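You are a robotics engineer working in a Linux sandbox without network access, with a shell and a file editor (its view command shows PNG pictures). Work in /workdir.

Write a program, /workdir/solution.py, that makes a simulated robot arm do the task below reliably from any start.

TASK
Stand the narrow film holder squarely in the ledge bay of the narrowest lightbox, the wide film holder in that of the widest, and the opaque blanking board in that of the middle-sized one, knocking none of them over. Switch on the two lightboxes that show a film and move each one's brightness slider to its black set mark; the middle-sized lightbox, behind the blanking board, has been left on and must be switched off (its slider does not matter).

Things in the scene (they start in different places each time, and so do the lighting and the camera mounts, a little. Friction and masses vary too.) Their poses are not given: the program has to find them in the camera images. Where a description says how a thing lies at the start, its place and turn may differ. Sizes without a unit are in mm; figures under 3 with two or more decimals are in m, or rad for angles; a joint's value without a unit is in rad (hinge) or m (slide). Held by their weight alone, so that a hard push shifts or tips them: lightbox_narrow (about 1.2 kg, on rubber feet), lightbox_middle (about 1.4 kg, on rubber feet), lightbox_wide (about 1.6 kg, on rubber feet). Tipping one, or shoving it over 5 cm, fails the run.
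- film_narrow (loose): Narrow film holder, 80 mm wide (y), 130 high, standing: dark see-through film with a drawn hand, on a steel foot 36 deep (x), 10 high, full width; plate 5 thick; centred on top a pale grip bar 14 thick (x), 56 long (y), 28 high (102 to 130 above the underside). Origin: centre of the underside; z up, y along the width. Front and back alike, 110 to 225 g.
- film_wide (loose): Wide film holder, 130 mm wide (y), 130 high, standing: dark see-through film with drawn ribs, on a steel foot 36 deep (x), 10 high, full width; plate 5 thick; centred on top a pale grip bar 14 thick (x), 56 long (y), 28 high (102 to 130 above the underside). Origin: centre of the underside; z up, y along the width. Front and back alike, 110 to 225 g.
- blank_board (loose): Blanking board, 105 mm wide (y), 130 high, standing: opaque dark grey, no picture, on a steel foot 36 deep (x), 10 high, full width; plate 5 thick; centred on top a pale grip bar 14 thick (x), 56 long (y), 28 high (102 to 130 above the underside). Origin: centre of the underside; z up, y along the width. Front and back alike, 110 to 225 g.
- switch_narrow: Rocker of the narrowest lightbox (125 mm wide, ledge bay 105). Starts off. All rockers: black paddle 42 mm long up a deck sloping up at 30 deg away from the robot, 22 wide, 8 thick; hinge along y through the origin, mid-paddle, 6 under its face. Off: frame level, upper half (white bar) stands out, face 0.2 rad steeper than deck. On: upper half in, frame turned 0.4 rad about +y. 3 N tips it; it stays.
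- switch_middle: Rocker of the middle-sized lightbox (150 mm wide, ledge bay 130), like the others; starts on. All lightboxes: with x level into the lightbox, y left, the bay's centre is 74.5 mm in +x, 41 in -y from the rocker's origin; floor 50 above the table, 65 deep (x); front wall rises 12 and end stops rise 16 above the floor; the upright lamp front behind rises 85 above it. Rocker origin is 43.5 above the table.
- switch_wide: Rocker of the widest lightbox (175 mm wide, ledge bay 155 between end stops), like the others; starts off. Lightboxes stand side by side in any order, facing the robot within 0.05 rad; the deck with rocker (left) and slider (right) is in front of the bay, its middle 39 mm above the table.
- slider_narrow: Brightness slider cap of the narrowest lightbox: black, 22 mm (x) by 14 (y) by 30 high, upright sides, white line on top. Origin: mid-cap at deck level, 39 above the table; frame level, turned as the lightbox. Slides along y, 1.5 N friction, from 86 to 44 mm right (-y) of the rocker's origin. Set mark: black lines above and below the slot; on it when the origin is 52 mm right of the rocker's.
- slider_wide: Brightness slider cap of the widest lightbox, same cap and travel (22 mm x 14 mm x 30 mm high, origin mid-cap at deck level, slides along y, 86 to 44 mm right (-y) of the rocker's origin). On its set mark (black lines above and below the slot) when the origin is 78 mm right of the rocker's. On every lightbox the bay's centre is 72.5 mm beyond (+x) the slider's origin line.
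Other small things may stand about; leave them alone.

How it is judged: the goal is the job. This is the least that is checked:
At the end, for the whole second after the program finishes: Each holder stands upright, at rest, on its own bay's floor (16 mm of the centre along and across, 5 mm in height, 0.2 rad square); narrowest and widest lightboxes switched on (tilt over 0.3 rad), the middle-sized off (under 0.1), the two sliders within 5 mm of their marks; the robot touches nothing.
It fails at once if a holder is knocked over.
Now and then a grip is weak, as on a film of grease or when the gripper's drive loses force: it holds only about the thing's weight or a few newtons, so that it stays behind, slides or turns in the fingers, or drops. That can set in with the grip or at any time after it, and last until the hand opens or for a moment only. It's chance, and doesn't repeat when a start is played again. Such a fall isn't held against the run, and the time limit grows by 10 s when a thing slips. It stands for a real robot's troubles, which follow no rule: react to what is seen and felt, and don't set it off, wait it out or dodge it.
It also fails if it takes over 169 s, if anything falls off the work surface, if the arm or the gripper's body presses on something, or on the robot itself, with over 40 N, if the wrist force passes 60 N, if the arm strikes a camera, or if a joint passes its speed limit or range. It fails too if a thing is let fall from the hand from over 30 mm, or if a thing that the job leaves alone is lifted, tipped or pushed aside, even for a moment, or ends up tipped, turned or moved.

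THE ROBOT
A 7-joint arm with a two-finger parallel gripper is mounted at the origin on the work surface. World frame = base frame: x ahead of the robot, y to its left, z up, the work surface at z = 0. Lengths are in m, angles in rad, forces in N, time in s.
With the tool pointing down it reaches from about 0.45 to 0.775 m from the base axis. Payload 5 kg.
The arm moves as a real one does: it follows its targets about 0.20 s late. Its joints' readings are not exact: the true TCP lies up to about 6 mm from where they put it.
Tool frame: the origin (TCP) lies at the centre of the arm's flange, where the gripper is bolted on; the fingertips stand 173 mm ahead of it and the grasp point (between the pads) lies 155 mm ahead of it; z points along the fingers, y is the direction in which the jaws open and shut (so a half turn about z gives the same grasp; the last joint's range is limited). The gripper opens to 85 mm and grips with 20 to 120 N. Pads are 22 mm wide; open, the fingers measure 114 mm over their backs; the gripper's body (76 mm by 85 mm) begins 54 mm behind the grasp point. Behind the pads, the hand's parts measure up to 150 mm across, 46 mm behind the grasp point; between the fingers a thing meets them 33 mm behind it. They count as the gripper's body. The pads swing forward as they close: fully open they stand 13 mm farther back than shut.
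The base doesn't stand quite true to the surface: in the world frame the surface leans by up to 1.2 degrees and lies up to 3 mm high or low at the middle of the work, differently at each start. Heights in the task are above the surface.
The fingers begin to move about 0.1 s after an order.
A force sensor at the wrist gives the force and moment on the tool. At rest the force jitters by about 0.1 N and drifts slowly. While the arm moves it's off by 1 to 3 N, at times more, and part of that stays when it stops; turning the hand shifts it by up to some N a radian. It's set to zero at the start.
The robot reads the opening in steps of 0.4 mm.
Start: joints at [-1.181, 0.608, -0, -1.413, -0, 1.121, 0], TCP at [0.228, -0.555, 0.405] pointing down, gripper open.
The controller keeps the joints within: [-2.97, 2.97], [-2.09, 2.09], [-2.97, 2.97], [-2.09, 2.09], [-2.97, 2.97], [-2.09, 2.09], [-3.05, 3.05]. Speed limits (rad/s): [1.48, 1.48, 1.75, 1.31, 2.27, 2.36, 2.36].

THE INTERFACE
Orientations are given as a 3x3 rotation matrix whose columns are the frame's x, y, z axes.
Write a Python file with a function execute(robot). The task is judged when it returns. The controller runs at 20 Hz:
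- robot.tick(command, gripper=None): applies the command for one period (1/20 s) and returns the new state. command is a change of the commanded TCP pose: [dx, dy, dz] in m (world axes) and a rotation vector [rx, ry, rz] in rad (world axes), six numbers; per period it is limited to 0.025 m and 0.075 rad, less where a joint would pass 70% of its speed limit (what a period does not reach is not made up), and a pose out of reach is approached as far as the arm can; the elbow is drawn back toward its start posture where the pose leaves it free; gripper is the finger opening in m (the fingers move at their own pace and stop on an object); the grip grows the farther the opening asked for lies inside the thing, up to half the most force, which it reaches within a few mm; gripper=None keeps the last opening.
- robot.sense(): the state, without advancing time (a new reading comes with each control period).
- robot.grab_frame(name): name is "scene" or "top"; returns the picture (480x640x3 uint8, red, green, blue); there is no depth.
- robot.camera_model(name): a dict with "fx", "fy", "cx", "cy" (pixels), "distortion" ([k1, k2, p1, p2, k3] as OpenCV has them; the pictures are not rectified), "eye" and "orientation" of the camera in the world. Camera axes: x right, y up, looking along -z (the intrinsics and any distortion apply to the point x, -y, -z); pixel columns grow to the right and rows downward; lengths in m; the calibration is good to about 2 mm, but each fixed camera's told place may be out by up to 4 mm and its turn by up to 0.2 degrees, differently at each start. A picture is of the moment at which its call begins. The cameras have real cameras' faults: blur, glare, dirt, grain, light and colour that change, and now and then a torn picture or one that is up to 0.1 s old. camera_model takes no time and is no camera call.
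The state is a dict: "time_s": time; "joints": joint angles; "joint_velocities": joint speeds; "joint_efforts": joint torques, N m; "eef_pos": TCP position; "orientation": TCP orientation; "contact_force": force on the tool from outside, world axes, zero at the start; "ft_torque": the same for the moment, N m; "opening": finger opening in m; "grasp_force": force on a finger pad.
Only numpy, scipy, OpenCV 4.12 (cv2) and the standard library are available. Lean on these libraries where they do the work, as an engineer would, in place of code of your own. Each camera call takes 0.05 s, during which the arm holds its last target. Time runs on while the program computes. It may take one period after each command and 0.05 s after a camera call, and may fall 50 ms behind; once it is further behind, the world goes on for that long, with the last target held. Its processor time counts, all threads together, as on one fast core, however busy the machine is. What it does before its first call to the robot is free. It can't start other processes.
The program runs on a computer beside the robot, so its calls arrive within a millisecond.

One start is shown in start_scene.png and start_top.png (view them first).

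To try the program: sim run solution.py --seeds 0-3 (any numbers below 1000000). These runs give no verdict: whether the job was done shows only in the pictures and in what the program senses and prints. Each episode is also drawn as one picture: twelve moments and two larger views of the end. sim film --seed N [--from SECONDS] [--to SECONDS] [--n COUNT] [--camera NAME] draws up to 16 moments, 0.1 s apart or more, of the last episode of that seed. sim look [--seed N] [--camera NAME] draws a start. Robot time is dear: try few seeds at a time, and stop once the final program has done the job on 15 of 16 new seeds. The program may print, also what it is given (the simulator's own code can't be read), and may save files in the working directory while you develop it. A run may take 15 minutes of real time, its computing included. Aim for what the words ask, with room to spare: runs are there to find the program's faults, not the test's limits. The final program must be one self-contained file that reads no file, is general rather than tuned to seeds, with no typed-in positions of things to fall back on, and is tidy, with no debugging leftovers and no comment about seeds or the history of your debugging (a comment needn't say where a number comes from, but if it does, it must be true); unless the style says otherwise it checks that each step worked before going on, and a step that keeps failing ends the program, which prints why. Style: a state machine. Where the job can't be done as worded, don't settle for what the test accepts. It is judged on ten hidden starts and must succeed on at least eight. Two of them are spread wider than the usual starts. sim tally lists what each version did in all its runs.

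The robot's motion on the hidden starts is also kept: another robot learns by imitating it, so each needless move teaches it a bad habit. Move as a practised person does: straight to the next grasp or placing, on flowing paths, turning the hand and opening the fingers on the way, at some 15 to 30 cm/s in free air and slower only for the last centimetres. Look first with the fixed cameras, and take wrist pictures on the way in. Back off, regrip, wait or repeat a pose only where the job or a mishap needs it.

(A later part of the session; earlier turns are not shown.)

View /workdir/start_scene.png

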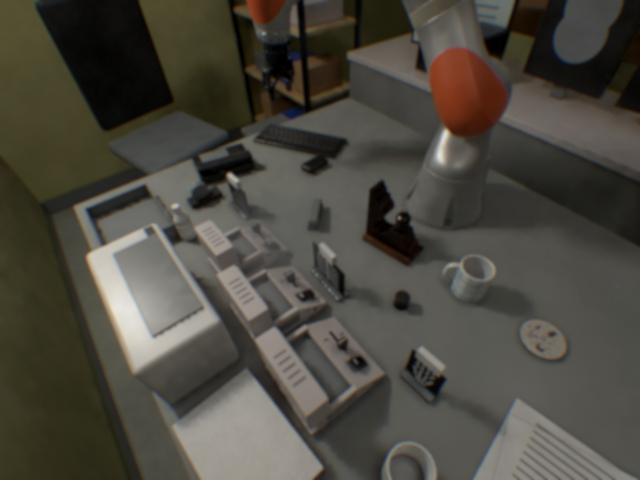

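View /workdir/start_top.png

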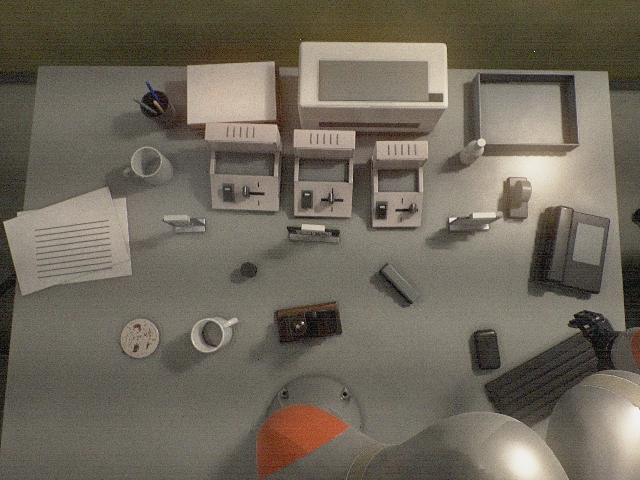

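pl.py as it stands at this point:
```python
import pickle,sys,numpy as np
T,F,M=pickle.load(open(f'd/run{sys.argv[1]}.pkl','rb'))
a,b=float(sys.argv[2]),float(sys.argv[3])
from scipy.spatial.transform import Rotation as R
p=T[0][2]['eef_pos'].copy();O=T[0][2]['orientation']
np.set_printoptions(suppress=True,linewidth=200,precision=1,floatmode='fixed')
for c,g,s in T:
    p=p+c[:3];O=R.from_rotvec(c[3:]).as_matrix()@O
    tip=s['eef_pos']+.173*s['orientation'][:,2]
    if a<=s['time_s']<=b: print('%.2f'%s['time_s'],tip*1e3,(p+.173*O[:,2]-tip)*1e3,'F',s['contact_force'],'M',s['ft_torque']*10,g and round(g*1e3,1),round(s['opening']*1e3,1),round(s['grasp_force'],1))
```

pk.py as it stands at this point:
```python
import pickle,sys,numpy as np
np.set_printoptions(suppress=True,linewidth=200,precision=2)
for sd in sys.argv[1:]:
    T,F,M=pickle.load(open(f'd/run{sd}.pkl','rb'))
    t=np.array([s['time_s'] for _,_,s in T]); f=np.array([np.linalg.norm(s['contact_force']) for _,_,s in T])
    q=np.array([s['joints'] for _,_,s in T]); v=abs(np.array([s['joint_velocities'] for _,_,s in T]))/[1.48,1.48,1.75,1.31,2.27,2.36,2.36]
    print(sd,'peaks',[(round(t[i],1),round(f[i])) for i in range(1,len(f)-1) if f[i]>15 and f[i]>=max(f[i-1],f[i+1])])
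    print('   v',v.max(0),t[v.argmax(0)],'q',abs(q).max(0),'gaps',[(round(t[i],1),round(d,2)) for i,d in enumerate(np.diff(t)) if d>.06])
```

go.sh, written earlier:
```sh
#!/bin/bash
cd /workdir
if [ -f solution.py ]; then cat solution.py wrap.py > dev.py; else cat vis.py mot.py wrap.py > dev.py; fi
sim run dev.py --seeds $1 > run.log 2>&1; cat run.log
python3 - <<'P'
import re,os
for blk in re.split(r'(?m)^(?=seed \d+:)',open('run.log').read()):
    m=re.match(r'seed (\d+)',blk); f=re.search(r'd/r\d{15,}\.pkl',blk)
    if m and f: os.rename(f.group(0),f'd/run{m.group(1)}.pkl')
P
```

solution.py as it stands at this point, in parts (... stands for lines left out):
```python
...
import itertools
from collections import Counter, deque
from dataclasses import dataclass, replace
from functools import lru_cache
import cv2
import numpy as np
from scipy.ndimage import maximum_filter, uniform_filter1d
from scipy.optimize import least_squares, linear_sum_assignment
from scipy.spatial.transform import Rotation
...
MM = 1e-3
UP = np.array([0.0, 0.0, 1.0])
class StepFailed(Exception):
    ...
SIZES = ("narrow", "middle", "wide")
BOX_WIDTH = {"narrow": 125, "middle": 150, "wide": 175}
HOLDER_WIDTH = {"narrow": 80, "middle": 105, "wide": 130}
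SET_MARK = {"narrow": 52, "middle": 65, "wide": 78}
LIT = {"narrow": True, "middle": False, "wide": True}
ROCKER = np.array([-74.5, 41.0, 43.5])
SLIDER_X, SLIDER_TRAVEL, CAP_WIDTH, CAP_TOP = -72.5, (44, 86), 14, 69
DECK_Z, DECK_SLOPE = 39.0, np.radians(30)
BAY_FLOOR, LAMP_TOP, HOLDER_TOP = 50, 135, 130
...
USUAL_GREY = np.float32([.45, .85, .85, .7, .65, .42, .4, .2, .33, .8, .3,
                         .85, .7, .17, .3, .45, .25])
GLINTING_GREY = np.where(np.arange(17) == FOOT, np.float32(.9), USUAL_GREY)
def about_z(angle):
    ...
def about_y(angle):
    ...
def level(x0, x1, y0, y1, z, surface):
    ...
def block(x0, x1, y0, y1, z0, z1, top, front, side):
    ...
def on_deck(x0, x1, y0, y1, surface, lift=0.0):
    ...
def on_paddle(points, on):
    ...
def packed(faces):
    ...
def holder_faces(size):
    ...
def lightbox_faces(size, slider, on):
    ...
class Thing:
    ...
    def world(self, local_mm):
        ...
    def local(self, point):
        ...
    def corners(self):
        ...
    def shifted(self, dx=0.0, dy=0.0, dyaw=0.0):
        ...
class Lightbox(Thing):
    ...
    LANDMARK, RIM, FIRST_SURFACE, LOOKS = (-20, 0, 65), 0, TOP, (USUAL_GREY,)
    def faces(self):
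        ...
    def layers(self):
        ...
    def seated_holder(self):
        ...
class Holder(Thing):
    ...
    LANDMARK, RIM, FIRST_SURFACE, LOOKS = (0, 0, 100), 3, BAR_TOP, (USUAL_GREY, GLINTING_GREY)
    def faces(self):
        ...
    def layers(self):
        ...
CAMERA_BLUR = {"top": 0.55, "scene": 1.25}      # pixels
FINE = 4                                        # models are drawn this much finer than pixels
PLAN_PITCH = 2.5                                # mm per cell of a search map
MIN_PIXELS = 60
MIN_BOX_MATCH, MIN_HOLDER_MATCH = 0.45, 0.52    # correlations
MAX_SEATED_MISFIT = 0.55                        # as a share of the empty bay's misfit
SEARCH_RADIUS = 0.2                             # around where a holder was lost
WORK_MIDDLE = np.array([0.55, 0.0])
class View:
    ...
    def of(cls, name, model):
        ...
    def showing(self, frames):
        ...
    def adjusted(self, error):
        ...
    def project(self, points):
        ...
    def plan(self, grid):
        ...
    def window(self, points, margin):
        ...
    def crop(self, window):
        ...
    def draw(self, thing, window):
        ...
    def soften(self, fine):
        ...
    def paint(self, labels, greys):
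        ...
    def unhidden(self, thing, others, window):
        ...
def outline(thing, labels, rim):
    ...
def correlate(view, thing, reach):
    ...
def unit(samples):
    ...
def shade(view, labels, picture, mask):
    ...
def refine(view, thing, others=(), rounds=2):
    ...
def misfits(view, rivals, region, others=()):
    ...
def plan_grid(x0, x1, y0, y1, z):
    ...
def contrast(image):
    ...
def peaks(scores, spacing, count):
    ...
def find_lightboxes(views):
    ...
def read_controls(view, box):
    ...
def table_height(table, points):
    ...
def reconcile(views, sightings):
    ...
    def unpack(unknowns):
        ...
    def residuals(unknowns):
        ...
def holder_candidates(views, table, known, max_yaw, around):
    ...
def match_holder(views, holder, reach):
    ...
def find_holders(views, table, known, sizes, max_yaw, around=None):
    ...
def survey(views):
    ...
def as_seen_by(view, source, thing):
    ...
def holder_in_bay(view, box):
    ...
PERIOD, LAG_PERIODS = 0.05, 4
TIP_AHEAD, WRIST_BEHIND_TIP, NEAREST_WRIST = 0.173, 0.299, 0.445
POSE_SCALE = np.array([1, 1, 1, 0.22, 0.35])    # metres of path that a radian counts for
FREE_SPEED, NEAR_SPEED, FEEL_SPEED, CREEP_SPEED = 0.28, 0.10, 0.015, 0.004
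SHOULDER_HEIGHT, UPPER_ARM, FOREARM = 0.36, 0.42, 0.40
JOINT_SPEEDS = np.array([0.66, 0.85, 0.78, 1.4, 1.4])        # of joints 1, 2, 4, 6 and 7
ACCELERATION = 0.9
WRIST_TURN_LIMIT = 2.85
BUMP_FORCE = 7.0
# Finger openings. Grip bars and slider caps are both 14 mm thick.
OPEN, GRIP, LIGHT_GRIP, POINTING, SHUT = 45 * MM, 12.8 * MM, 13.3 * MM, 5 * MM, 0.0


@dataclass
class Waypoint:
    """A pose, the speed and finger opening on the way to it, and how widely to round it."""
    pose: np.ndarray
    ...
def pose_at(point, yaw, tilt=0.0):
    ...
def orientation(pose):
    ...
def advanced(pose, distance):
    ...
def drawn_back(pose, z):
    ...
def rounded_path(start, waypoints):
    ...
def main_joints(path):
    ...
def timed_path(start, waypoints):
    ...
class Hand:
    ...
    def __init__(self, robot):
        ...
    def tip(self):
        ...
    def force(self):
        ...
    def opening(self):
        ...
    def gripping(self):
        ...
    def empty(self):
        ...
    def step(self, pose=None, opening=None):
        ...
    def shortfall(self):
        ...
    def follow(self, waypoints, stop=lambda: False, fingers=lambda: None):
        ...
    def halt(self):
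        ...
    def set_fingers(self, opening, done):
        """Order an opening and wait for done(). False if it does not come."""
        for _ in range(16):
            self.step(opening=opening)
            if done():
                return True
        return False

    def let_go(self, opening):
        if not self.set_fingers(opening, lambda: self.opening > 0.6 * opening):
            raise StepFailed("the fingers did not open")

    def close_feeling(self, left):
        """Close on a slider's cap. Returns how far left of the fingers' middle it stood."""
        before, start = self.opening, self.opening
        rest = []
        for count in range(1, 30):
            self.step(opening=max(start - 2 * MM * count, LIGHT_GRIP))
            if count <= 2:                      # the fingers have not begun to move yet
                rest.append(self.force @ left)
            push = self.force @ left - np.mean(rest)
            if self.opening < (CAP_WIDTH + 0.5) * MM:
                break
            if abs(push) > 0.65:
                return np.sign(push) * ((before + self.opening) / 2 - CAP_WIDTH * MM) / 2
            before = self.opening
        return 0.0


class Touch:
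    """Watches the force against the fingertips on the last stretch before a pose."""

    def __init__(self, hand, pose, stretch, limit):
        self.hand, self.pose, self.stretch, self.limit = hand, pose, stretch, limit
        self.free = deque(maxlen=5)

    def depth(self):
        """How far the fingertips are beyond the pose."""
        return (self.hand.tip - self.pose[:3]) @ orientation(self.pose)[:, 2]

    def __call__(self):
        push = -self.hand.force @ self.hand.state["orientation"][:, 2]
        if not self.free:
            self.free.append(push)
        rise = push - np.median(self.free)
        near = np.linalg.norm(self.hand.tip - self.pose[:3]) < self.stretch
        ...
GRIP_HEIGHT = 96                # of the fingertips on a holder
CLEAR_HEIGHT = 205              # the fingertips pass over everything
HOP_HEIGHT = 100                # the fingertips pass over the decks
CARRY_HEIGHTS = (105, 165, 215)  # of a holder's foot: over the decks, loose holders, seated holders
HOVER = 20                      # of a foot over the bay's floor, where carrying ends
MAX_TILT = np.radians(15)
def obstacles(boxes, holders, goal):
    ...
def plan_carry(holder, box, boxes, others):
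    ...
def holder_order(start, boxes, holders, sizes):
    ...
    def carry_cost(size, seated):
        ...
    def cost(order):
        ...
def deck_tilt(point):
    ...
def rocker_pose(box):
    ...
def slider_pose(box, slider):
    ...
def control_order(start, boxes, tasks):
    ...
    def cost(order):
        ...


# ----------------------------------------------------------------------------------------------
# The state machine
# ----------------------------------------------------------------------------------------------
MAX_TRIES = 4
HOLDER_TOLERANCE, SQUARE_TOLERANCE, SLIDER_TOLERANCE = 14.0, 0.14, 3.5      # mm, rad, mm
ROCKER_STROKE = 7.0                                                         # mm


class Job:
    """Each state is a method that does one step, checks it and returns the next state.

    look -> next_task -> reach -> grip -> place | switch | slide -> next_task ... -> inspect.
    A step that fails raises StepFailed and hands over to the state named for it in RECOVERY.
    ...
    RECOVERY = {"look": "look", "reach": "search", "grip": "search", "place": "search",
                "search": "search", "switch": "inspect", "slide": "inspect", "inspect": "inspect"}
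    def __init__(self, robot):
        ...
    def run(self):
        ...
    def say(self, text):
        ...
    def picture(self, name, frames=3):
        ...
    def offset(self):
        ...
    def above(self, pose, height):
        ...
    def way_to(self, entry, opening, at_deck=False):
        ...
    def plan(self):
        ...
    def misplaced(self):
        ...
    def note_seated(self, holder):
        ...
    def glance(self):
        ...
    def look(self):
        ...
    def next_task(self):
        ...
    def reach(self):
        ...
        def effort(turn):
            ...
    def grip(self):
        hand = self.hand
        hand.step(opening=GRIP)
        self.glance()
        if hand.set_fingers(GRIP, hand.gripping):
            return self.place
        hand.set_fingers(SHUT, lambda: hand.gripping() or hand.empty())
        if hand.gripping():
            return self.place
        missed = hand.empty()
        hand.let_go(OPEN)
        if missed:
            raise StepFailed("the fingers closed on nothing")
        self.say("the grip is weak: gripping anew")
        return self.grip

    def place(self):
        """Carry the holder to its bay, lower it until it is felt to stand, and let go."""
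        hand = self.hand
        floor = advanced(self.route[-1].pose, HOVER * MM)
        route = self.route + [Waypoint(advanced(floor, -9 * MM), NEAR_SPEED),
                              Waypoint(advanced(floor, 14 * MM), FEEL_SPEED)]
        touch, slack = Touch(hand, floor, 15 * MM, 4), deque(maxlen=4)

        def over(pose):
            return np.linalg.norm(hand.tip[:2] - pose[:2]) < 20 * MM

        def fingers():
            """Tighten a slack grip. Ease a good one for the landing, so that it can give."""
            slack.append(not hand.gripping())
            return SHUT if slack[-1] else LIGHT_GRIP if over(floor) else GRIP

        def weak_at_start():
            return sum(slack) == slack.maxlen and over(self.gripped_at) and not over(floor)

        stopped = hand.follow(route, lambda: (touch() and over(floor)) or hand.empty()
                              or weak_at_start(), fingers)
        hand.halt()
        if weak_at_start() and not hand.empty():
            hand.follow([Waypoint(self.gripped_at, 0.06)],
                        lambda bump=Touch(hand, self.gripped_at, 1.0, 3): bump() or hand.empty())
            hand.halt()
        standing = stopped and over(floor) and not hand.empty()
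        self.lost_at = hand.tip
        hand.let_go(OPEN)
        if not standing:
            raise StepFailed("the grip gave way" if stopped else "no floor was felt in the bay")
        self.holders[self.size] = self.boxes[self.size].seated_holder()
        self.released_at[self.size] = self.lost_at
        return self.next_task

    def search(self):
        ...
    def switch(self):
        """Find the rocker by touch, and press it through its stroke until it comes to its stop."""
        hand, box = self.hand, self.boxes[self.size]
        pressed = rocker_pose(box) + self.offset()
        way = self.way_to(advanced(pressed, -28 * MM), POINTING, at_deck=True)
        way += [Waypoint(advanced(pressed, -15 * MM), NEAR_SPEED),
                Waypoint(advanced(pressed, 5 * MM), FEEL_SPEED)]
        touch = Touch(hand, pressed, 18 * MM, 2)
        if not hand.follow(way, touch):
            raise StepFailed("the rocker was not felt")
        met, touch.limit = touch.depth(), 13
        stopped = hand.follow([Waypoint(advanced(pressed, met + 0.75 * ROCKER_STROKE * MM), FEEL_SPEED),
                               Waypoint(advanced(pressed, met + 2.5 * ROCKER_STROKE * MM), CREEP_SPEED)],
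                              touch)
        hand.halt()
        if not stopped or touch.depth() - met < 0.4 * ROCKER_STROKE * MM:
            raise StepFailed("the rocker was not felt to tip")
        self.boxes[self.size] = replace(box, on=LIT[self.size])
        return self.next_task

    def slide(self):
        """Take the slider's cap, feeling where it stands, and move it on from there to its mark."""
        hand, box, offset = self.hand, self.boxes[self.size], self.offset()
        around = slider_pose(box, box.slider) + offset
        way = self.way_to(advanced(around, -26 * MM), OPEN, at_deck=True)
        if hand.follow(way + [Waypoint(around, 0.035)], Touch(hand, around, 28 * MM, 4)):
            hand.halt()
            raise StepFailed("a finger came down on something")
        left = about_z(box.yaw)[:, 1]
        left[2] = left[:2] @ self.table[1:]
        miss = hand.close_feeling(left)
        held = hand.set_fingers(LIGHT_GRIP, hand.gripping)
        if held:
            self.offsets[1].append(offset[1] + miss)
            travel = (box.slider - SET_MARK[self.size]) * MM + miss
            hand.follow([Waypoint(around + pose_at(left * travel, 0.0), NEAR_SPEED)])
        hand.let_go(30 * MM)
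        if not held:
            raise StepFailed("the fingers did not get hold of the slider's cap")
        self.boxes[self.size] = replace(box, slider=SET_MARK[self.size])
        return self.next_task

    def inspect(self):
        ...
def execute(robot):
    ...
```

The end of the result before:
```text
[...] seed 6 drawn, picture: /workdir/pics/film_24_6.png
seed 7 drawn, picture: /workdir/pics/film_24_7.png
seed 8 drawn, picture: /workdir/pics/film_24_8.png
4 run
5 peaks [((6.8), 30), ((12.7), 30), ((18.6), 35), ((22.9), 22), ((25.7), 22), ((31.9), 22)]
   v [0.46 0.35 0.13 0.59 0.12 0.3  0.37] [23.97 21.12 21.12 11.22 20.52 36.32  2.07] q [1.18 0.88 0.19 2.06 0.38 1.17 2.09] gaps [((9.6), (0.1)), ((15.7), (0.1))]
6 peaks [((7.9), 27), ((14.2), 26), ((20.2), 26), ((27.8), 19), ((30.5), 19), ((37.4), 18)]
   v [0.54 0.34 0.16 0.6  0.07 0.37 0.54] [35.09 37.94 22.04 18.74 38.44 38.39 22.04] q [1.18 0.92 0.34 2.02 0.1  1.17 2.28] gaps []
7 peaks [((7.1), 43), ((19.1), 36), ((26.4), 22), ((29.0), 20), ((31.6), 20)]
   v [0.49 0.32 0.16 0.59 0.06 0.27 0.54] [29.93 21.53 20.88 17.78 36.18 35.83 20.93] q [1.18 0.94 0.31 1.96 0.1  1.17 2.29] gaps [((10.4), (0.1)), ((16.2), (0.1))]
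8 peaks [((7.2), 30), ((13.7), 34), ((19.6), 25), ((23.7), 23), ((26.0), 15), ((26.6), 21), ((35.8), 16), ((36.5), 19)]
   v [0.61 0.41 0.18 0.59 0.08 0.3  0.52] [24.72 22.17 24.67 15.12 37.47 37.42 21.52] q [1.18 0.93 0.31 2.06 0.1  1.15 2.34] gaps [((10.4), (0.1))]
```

```bash
cd /workdir; python3 pl.py 7 6.0 7.4; echo;  python3 pl.py 8 25.6 26.7
```

View /workdir/pics/film_24_7.png

```text
6.03 [606.7 -37.8 200.9] [25.7 13.2 -1.8] F [-0.3  1.2 -1.1] M [ 1.1  0.3 -0.1] 12.8 13.7 36.7
6.08 [613.2 -33.1 200.8] [25.5  8.7 -5.0] F [-0.1  0.0 -0.9] M [ 0.8  0.1 -0.0] 12.8 13.7 36.7
6.13 [620.0 -30.1 200.1] [23.3  5.8 -9.3] F [-0.1  0.3 -0.3] M [ 0.7 -0.1  0.0] 12.8 13.7 36.7
6.18 [626.6 -28.0 198.4] [ 19.9   3.7 -14.6] F [ 0.4  0.4 -0.4] M [ 0.3 -0.7 -0.0] 12.8 13.7 36.7
6.23 [632.5 -26.6 195.6] [ 15.5   2.4 -20.3] F [0.2 0.6 0.5] M [ 0.3 -0.7 -0.2] 12.8 13.7 36.7
6.28 [637.4 -25.7 191.4] [ 10.7   1.5 -23.4] F [ 0.6 -0.5  0.8] M [ 0.3 -1.0 -0.1] 13.3 13.7 36.7
6.33 [641.1 -25.1 185.9] [  7.1   0.9 -23.3] F [ 0.9 -0.4 -0.3] M [ 0.1 -0.9  0.1] 13.3 13.7 36.7
6.38 [643.7 -24.8 179.8] [  4.5   0.6 -22.0] F [ 1.2 -0.5 -1.2] M [-0.1 -0.7 -0.1] 13.3 13.7 36.7
6.43 [645.3 -24.6 173.8] [  2.9   0.4 -19.1] F [ 1.3 -0.1 -1.1] M [ 0.1 -0.7 -0.0] 13.3 13.7 36.7
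6.48 [646.4 -24.4 168.3] [  1.8   0.2 -14.8] F [ 0.2 -0.2 -1.2] M [-0.0 -0.4 -0.1] 13.3 13.7 36.7
6.53 [647.0 -24.3 163.6] [  1.2   0.1 -10.8] F [ 0.1 -0.6 -1.9] M [-0.0 -0.4 -0.0] 13.3 13.7 36.7
6.58 [647.4 -24.3 160.0] [ 0.8  0.1 -8.0] F [ 0.2 -0.6 -1.9] M [ 0.0 -0.2  0.1] 13.3 13.7 36.7
6.63 [647.7 -24.2 157.4] [ 0.5  0.0 -6.1] F [ 0.8 -0.7 -0.8] M [-0.1 -0.2 -0.1] 13.3 13.7 36.7
6.68 [647.8 -24.2 155.4] [ 0.3  0.0 -4.8] F [ 0.4 -0.4 -1.4] M [ 0.1 -0.2  0.1] 13.3 13.7 36.7
6.73 [647.9 -24.2 153.9] [ 0.2  0.0 -4.1] F [-0.2 -0.9 -1.4] M [ 0.1 -0.1 -0.2] 13.3 13.7 36.7
6.78 [648.0 -24.2 152.7] [ 0.2  0.0 -3.6] F [ 0.2 -0.8 -1.2] M [-0.1  0.0 -0.1] 13.3 13.7 36.7
6.83 [648.1 -24.2 151.6] [ 0.1 -0.0 -3.3] F [ 0.2 -0.8 -1.3] M [-0.1 -0.1  0.1] 13.3 13.7 36.7
6.88 [648.1 -24.2 150.7] [ 0.1  0.0 -3.1] F [ 0.2 -0.8 -1.2] M [ 0.0 -0.1 -0.1] 13.3 13.7 36.7
6.93 [648.1 -24.2 149.8] [ 0.1 -0.0 -3.0] F [-0.0 -0.7 -1.1] M [-0.2 -0.1 -0.2] 13.3 13.7 36.7
6.98 [648.1 -24.2 149.0] [ 0.1 -0.0 -2.9] F [ 0.1 -0.7 -0.7] M [ 0.1 -0.3  0.1] 13.3 13.7 36.7
7.03 [648.1 -24.2 148.2] [ 0.1 -0.0 -2.9] F [-0.3 -0.3 -0.9] M [ 0.0 -0.2 -0.2] 13.3 13.7 36.7
7.08 [648.3 -24.2 147.9] [-0.1  0.0 -3.3] F [-5.1 -0.8 26.0] M [ 0.5 12.3 -0.1] 13.3 13.7 40.6
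7.13 [648.5 -24.2 147.8] [-0.1 -0.0  0.8] F [-8.9 -0.7 41.6] M [ 0.6 22.0  0.0] None 13.7 43.0
7.18 [648.6 -24.2 147.8] [-0.3  0.0  0.8] F [-7.0 -0.8 33.1] M [ 0.5 16.9 -0.2] 45.0 13.7 41.8
7.23 [648.6 -24.3 148.0] [-0.3  0.0  0.6] F [-3.5 -0.7 18.0] M [ 0.3  7.9 -0.0] 45.0 13.7 39.5
7.28 [648.4 -24.2 147.8] [-0.1  0.0  0.8] F [ 0.2 -0.5 -0.1] M [-0.1 -0.1 -0.1] 45.0 19.4 0.0
7.33 [648.3 -24.2 147.9] [ 0.0 -0.0  0.7] F [ 0.3 -0.5 -0.0] M [-0.2 -0.1  0.0] 45.0 27.0 0.0
7.38 [648.3 -24.2 148.1] [ 0.0 -0.0  0.5] F [ 0.2 -0.3  0.2] M [-0.0 -0.1  0.1] 45.0 34.2 0.0

25.62 [549.6  44.1  63.9] [ 1.1  0.1 -3.2] F [3.5 0.1 0.5] M [ 0.0  2.7 -0.5] None 4.9 0.0
25.67 [549.9  44.2  63.0] [ 1.0  0.1 -3.1] F [3.8 0.1 0.6] M [-0.1  2.8 -0.6] None 4.9 0.0
25.72 [550.2  44.2  62.2] [ 0.9  0.0 -2.9] F [ 3.7 -0.1  0.4] M [ 0.1  2.7 -0.4] None 4.9 0.0
25.77 [550.5  44.2  61.4] [ 0.8  0.0 -2.9] F [ 2.7 -0.1  2.7] M [-0.1  2.9 -0.5] None 4.9 1.4
25.82 [550.9  44.2  60.8] [ 0.5  0.0 -2.6] F [ 4.6 -0.5  6.5] M [-1.1 -2.9 -0.5] None 4.9 2.7
25.87 [551.3  44.2  60.2] [ 0.1  0.0 -2.4] F [ 6.2 -1.0  8.3] M [-1.6 -7.3 -0.9] None 4.9 3.4
25.92 [551.8  44.2  59.7] [-0.2  0.0 -2.3] F [ 7.7 -1.0  9.5] M [ -2.3 -11.1  -0.9] None 4.9 3.8
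25.97 [552.1  44.2  59.3] [-0.3  0.0 -2.6] F [ 8.6 -1.2 10.4] M [ -2.5 -13.9  -0.8] None 4.9 4.1
26.02 [552.4  44.2  58.9] [-0.5  0.0 -2.9] F [10.2 -1.4 11.5] M [ -3.1 -17.4  -1.1] None 4.9 4.4
26.07 [552.7  44.2  58.4] [-0.5  0.0 -3.1] F [ 9.2 -0.9 10.3] M [ -1.9 -14.4  -0.8] None 4.9 3.9
26.12 [552.7  44.2  57.7] [-0.4 -0.0 -2.9] F [ 8.4 -0.5  9.1] M [ -1.3 -13.7  -0.4] None 4.9 3.6
26.17 [552.8  44.3  57.0] [-0.4 -0.0 -2.7] F [ 7.8 -0.2  8.2] M [ -0.9 -11.4  -0.4] None 4.9 3.1
26.22 [552.8  44.3  56.4] [-0.3 -0.0 -2.3] F [7.7 0.1 6.9] M [-0.5 -9.5 -0.4] None 4.9 2.7
26.27 [552.8  44.3  55.8] [-0.3 -0.0 -1.9] F [ 6.5 -0.2  6.1] M [-0.6 -7.4 -0.4] None 4.9 2.4
26.32 [552.9  44.3  55.3] [-0.3 -0.0 -1.6] F [ 6.4 -0.1  5.6] M [-0.5 -6.6 -0.4] None 4.9 2.1
26.37 [552.9  44.3  54.9] [-0.3 -0.0 -1.4] F [6.8 0.0 5.2] M [-0.3 -5.9 -0.4] None 4.9 2.0
26.42 [553.0  44.3  54.6] [-0.3 -0.0 -1.3] F [ 6.2 -0.1  5.1] M [-0.3 -5.1 -0.2] None 4.9 1.9
26.47 [553.1  44.3  54.3] [-0.3 -0.0 -1.2] F [ 4.8 -0.3 10.4] M [-0.6 -5.7 -0.6] None 4.9 4.6
26.52 [553.2  44.3  54.1] [-0.4 -0.0 -1.2] F [ 2.6 -0.3 15.8] M [-1.3 -4.1 -0.5] None 4.9 7.6
26.57 [553.2  44.3  54.0] [-0.1  0.1  0.4] F [ 0.1 -0.4 20.9] M [-1.6 -2.3 -0.6] None 4.9 10.4
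26.62 [553.3  44.3  54.0] [-0.4  0.1  1.5] F [-0.8 -0.5 20.6] M [-1.6 -0.1 -0.6] None 4.9 10.5
26.67 [553.2  44.3  54.2] [-1.3  0.1  4.5] F [ 1.3 -0.3 12.2] M [-1.7  0.5 -0.4] None 4.9 6.1
```

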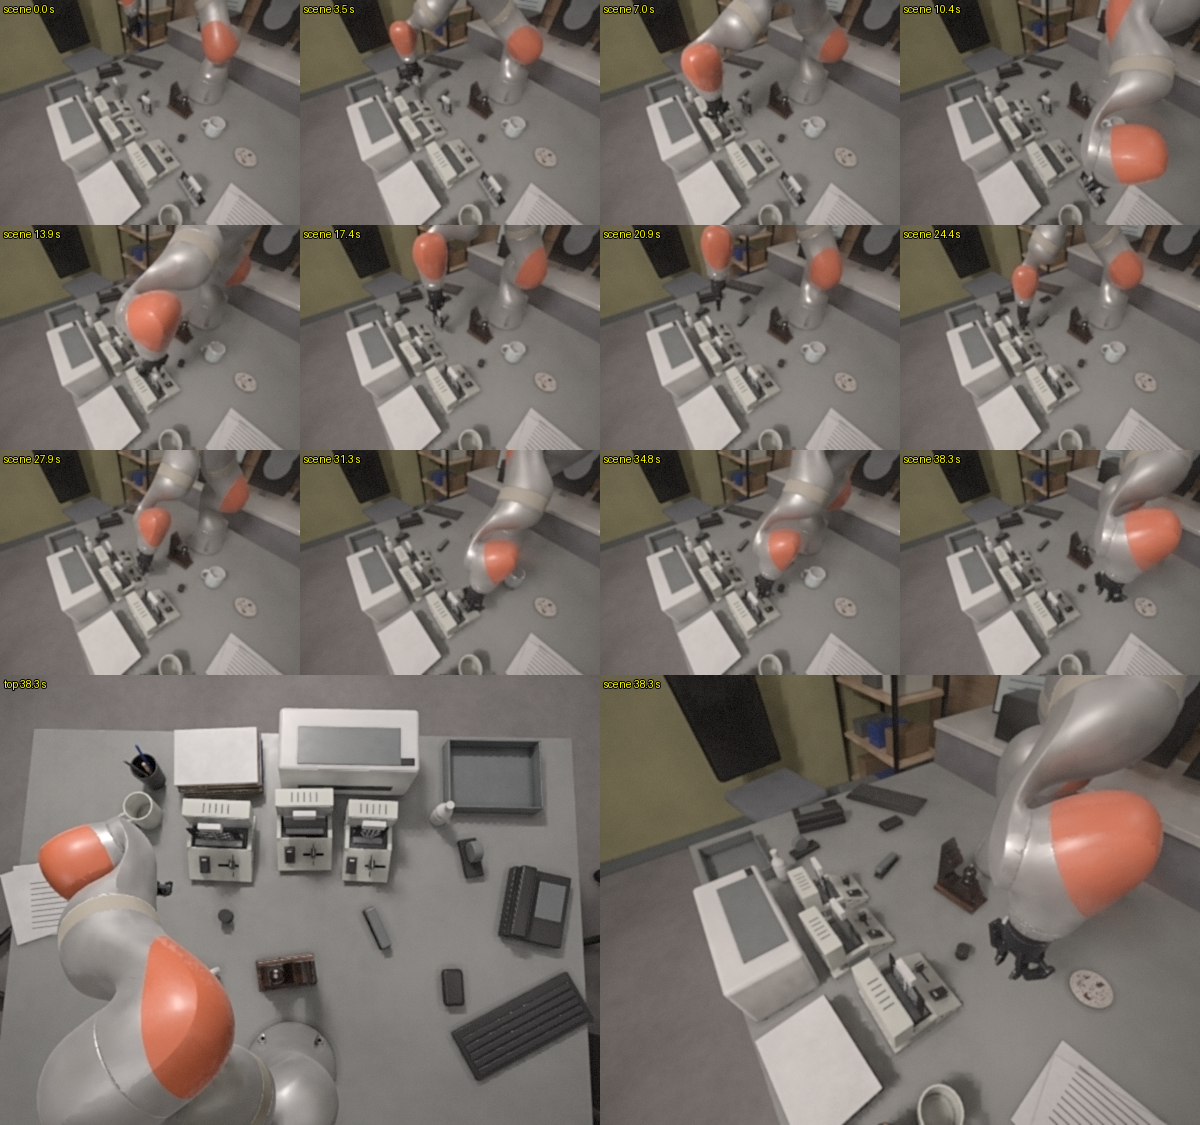

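```bash
cd /workdir; python3 - <<'E'
t=open('solution.py').read()
def rep(a,b):
    global t
    assert a in t,a
    t=t.replace(a,b)
rep('''OPEN, GRIP, LIGHT_GRIP, POINTING, SHUT = 45 * MM, 12.8 * MM, 13.3 * MM, 5 * MM, 0.0''','''OPEN, TOUCHING, POINTING, SHUT = 45 * MM, 13.5 * MM, 5 * MM, 0.0
GRIP_FORCE = 11.0               # moderate, so that a holder can give when it lands''')
rep('2 * MM * count, LIGHT_GRIP)','2 * MM * count, TOUCHING)')
rep('''    def let_go(self''','''    def take_hold(self):
        """Close on a bar or cap and tighten until it is held. False if no grip builds up."""
        order = TOUCHING
        self.set_fingers(order, lambda: self.opening < 15 * MM)
        for _ in range(12):
            if self.state["grasp_force"] > GRIP_FORCE:
                return self.gripping()
            self.step(opening=order)
            order -= 0.1 * MM
        return self.set_fingers(SHUT, lambda: self.gripping() or self.empty()) and self.gripping()

    def let_go(self''')
rep('''        hand.step(opening=GRIP)
        self.glance()
        if hand.set_fingers(GRIP, hand.gripping):
            return self.place
        hand.set_fingers(SHUT, lambda: hand.gripping() or hand.empty())
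        if hand.gripping():
            return self.place
''','''        hand.step(opening=TOUCHING)
        self.glance()
        if hand.take_hold():
            return self.place
''')
rep('hand.set_fingers(LIGHT_GRIP, hand.gripping)','hand.take_hold()')
a=t.index('        touch, slack = Touch'); b=t.index('        self.lost_at = hand.tip')
t=t[:a]+'''        touch, slack = Touch(hand, floor, 15 * MM, 4), []

        def over(pose):
            return np.linalg.norm(hand.tip[:2] - pose[:2]) < 20 * MM

        def fingers():
            slack.append(not hand.gripping())
            return SHUT if any(slack) else None

        def landed_or_lost():
            return (touch() and over(floor)) or hand.empty()

        def slack_near_support():
            return over(floor) and any(slack) or over(self.gripped_at) and sum(slack) > 3

        stopped = hand.follow(route, lambda: landed_or_lost() or slack_near_support(), fingers)
        if slack_near_support() and not landed_or_lost():
            self.say("the grip has slackened: setting the holder down")
            support = floor if over(floor) else self.gripped_at
            stopped = hand.set_down(support)
        hand.halt()
        standing = stopped and over(floor) and not hand.empty()
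'''+t[b:]
rep('''    def let_go(self''','''    def set_down(self, pose):
        """Lower a thing that may have slid down in the fingers. True if it lands or is lost."""
        touch = Touch(self, pose, 40 * MM, 2.5)
        way = [Waypoint(drawn_back(pose, min(self.pose[2], pose[2] + 35 * MM)), NEAR_SPEED),
               Waypoint(advanced(pose, 5 * MM), FEEL_SPEED)]
        return self.follow(way, lambda: touch() or self.empty())

    def let_go(self''')
rep('''ROCKER_STROKE = 7.0                                                         # mm
''','''# Switching on and off: the direction (forward from straight down) and length of the stroke.
ROCKER_STROKE = {True: (np.radians(36), 8.3 * MM), False: (np.radians(7), 6.3 * MM)}
''')
a=t.index('        met, touch.limit'); b=t.index('            raise StepFailed("the rocker was not felt to tip")')
t=t[:a]+'''        met, touch.limit = pose_at(hand.tip, *pressed[3:]), 15
        slant, length = ROCKER_STROKE[LIT[self.size]]
        stroke = pose_at(about_y(-slant) @ -UP * length, 0.0)
        stopped = hand.follow([Waypoint(met + 0.75 * stroke, FEEL_SPEED),
                               Waypoint(met + 2.5 * stroke, CREEP_SPEED)], touch)
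        hand.halt()
        if not stopped or np.linalg.norm(hand.tip - met[:3]) < 0.45 * length:
'''+t[b:]
rep('''    def depth(self):
        """How far the fingertips are beyond the pose."""
        return (self.hand.tip - self.pose[:3]) @ orientation(self.pose)[:, 2]

''','')
open('solution.py','w').write(t)
E
./go.sh 9-16 | grep -v -e drawn -e "reach\|switch\|slide " -e printed; grep -h "failed\|grip" run.log; python3 pk.py $(seq 9 16) | sed 's/np.float64//g'
```

```text
seed 9: ran (40.93 s, 0.82 s of it while the program computed)
  peaks (forces smoothed over 0.04 s; joint_speed as a share of its limit): {'wrist_N': 23.73, 'joint_speed': 0.6}
     39.4 s  narrow: on, slider at 53.5 mm, holder off centre by 2.1 and 3.7 mm, turned 0.01 rad
     39.4 s  middle: off, slider at 70.5 mm, holder off centre by -0.7 and -1.4 mm, turned 0.00 rad
     39.4 s  wide: on, slider at 75.0 mm, holder off centre by -3.4 and 1.8 mm, turned -0.00 rad
     39.4 s  the job is done
    d/r1799221646635844406.pkl
seed 10: ran (41.13 s, 0.82 s of it while the program computed)
  peaks (forces smoothed over 0.04 s; joint_speed as a share of its limit): {'wrist_N': 24.6, 'joint_speed': 0.58}
     39.6 s  narrow: on, slider at 52.5 mm, holder off centre by 0.4 and 1.1 mm, turned -0.01 rad
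     39.6 s  middle: off, slider at 58.5 mm, holder off centre by 0.0 and 1.4 mm, turned -0.01 rad
     39.6 s  wide: on, slider at 77.5 mm, holder off centre by -2.3 and -2.7 mm, turned -0.01 rad
     39.6 s  the job is done
    d/r1799221646733388193.pkl
seed 11: ran (40.87 s, 0.87 s of it while the program computed)
  peaks (forces smoothed over 0.04 s; joint_speed as a share of its limit): {'wrist_N': 35.23, 'joint_speed': 0.57}
     39.4 s  narrow: on, slider at 53.5 mm, holder off centre by -6.2 and -0.1 mm, turned -0.00 rad
     39.4 s  middle: off, slider at 80.0 mm, holder off centre by -3.6 and -1.6 mm, turned 0.02 rad
     39.4 s  wide: on, slider at 79.5 mm, holder off centre by -5.1 and 2.1 mm, turned 0.00 rad
     39.4 s  the job is done
    d/r1799221646137040557.pkl
seed 12: ran (41.68 s, 0.82 s of it while the program computed)
  peaks (forces smoothed over 0.04 s; joint_speed as a share of its limit): {'wrist_N': 34.96, 'joint_speed': 0.59}
     40.1 s  narrow: on, slider at 54.0 mm, holder off centre by 0.1 and 1.3 mm, turned 0.00 rad
     40.1 s  middle: off, slider at 52.0 mm, holder off centre by -2.9 and 1.1 mm, turned 0.01 rad
     40.1 s  wide: on, slider at 77.5 mm, holder off centre by -3.2 and 0.2 mm, turned 0.00 rad
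     40.1 s  the job is done
    d/r1799221646784299749.pkl
seed 13: ran (41.3 s, 0.8 s of it while the program computed)
  peaks (forces smoothed over 0.04 s; joint_speed as a share of its limit): {'wrist_N': 29.19, 'joint_speed': 0.59}
     39.8 s  narrow: on, slider at 53.0 mm, holder off centre by -0.1 and 3.5 mm, turned 0.00 rad
     39.8 s  middle: off, slider at 81.0 mm, holder off centre by -2.2 and 1.3 mm, turned 0.01 rad
     39.8 s  wide: on, slider at 76.5 mm, holder off centre by -2.8 and -2.4 mm, turned 0.00 rad
     39.8 s  the job is done
    d/r1799221693828764004.pkl
seed 14: ran (41.38 s, 0.82 s of it while the program computed)
  peaks (forces smoothed over 0.04 s; joint_speed as a share of its limit): {'wrist_N': 32.41, 'joint_speed': 0.58}
     39.8 s  narrow: on, slider at 53.0 mm, holder off centre by -2.5 and 1.3 mm, turned -0.00 rad
     39.8 s  middle: off, slider at 47.5 mm, holder off centre by -0.3 and 5.7 mm, turned 0.00 rad
     39.8 s  wide: on, slider at 78.0 mm, holder off centre by -5.6 and 2.5 mm, turned 0.01 rad
     39.8 s  the job is done
    d/r1799221696368030995.pkl
seed 15: ran (41.23 s, 0.83 s of it while the program computed)
  peaks (forces smoothed over 0.04 s; joint_speed as a share of its limit): {'wrist_N': 30.9, 'joint_speed': 0.59}
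     39.7 s  narrow: on, slider at 52.5 mm, holder off centre by -4.4 and -2.9 mm, turned -0.01 rad
     39.7 s  middle: off, slider at 75.5 mm, holder off centre by -2.4 and 0.9 mm, turned 0.00 rad
     39.7 s  wide: on, slider at 80.5 mm, holder off centre by 1.9 and 0.0 mm, turned -0.00 rad
     39.7 s  the job is done
    d/r1799221698085959787.pkl
seed 16: ran (47.87 s, 0.87 s of it while the program computed)
  peaks (forces smoothed over 0.04 s; joint_speed as a share of its limit): {'wrist_N': 41.26, 'joint_speed': 0.57}
     32.8 s  narrow: off, slider at 71.5 mm, holder off centre by -1.2 and 1.2 mm, turned 0.01 rad
     32.8 s  middle: off, slider at 61.0 mm, holder off centre by -0.5 and 2.3 mm, turned -0.00 rad
     32.8 s  wide: on, slider at 78.0 mm, holder off centre by -2.6 and -0.2 mm, turned 0.00 rad
     40.4 s  narrow: on, slider at 60.0 mm, holder off centre by -0.5 and 1.2 mm, turned 0.01 rad
     40.4 s  middle: off, slider at 61.0 mm, holder off centre by -0.6 and 2.3 mm, turned -0.00 rad
     40.4 s  wide: on, slider at 78.0 mm, holder off centre by -2.6 and -0.2 mm, turned -0.00 rad
     46.4 s  narrow: on, slider at 52.0 mm, holder off centre by -0.3 and 1.1 mm, turned 0.01 rad
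     46.4 s  middle: off, slider at 61.0 mm, holder off centre by -0.5 and 2.3 mm, turned -0.00 rad
     46.4 s  wide: on, slider at 78.0 mm, holder off centre by -2.7 and -0.3 mm, turned -0.00 rad
     46.4 s  the job is done
    d/r1799221707711790677.pkl
8 run
     31.1 s  switch failed: the rocker was not felt to tip
9 peaks [((8.0), 26), ((13.6), 22), ((19.6), 24), ((27.3), 23), ((30.8), 21), ((34.0), 23)]
   v [0.56 0.35 0.15 0.59 0.07 0.28 0.54] [28.3 22.1 28.3 15.  38.8 38.6 21.5] q [1.18 0.95 0.29 2.01 0.11 1.21 2.17] gaps [((10.8), (0.1))]
10 peaks [((8.5), 27), ((15.0), 22), ((20.6), 23), ((28.3), 22), ((31.4), 19), ((34.4), 21)]
   v [0.51 0.32 0.16 0.58 0.06 0.27 0.54] [29.26 23.06 22.41 16.16 39.06 38.81 22.46] q [1.18 0.97 0.32 1.96 0.11 1.31 2.3 ] gaps []
11 peaks [((7.8), 28), ((14.0), 37), ((19.8), 39), ((24.4), 20), ((27.5), 25), ((37.8), 20)]
   v [0.53 0.37 0.16 0.57 0.08 0.29 0.49] [25.55 22.35 21.65 15.25 38.85 38.75 21.7 ] q [1.18 0.87 0.31 1.96 0.13 1.16 2.01] gaps []
12 peaks [((7.9), 23), ((14.8), 32), ((20.4), 37), ((28.2), 22), ((31.5), 20), ((34.9), 24)]
   v [0.51 0.33 0.13 0.59 0.06 0.27 0.58] [29.1  23.05 22.4  19.1  39.6  39.3  22.45] q [1.18 0.89 0.31 2.05 0.09 1.17 2.3 ] gaps [((17.6), (0.1))]
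13 peaks [((8.1), 33), ((14.6), 25), ((20.4), 28), ((24.8), 19), ((31.5), 20), ((34.5), 20)]
   v [0.53 0.32 0.15 0.59 0.12 0.3  0.36] [32.47 23.07 32.42 19.02 22.57 39.07  1.92] q [1.18 0.89 0.23 2.   0.38 1.17 2.43] gaps [((17.5), (0.1))]
14 peaks [((8.5), 21), ((15.0), 18), ((20.9), 34), ((25.3), 19), ((31.4), 23), ((34.6), 20)]
   v [0.52 0.39 0.14 0.56 0.07 0.28 0.58] [26.19 23.54 26.19 19.74 39.24 39.04 22.89] q [1.18 0.92 0.28 2.06 0.11 1.16 2.77] gaps [((18.1), (0.1))]
15 peaks [((7.8), 34), ((15.0), 29), ((20.7), 30), ((25.0), 23), ((27.8), 26), ((38.2), 25)]
   v [0.54 0.37 0.15 0.59 0.08 0.29 0.56] [32.31 23.31 32.26 19.46 39.21 39.06 22.66] q [1.18 0.9  0.32 1.99 0.13 1.18 1.98] gaps [((10.5), (0.1)), ((17.8), (0.1))]
16 peaks [((6.2), 46), ((11.8), 31), ((18.3), 32), ((21.8), 17), ((22.5), 26), ((28.8), 19), ((31.1), 29), ((38.7), 27)]
   v [0.54 0.37 0.17 0.57 0.16 0.29 0.39] [29.9  21.05 21.   17.2  33.65 45.65  1.9 ] q [1.18 0.85 0.33 2.09 0.49 1.12 2.58] gaps [((14.4), (0.1)), ((32.8), (0.25)), ((40.4), (0.2))]
```

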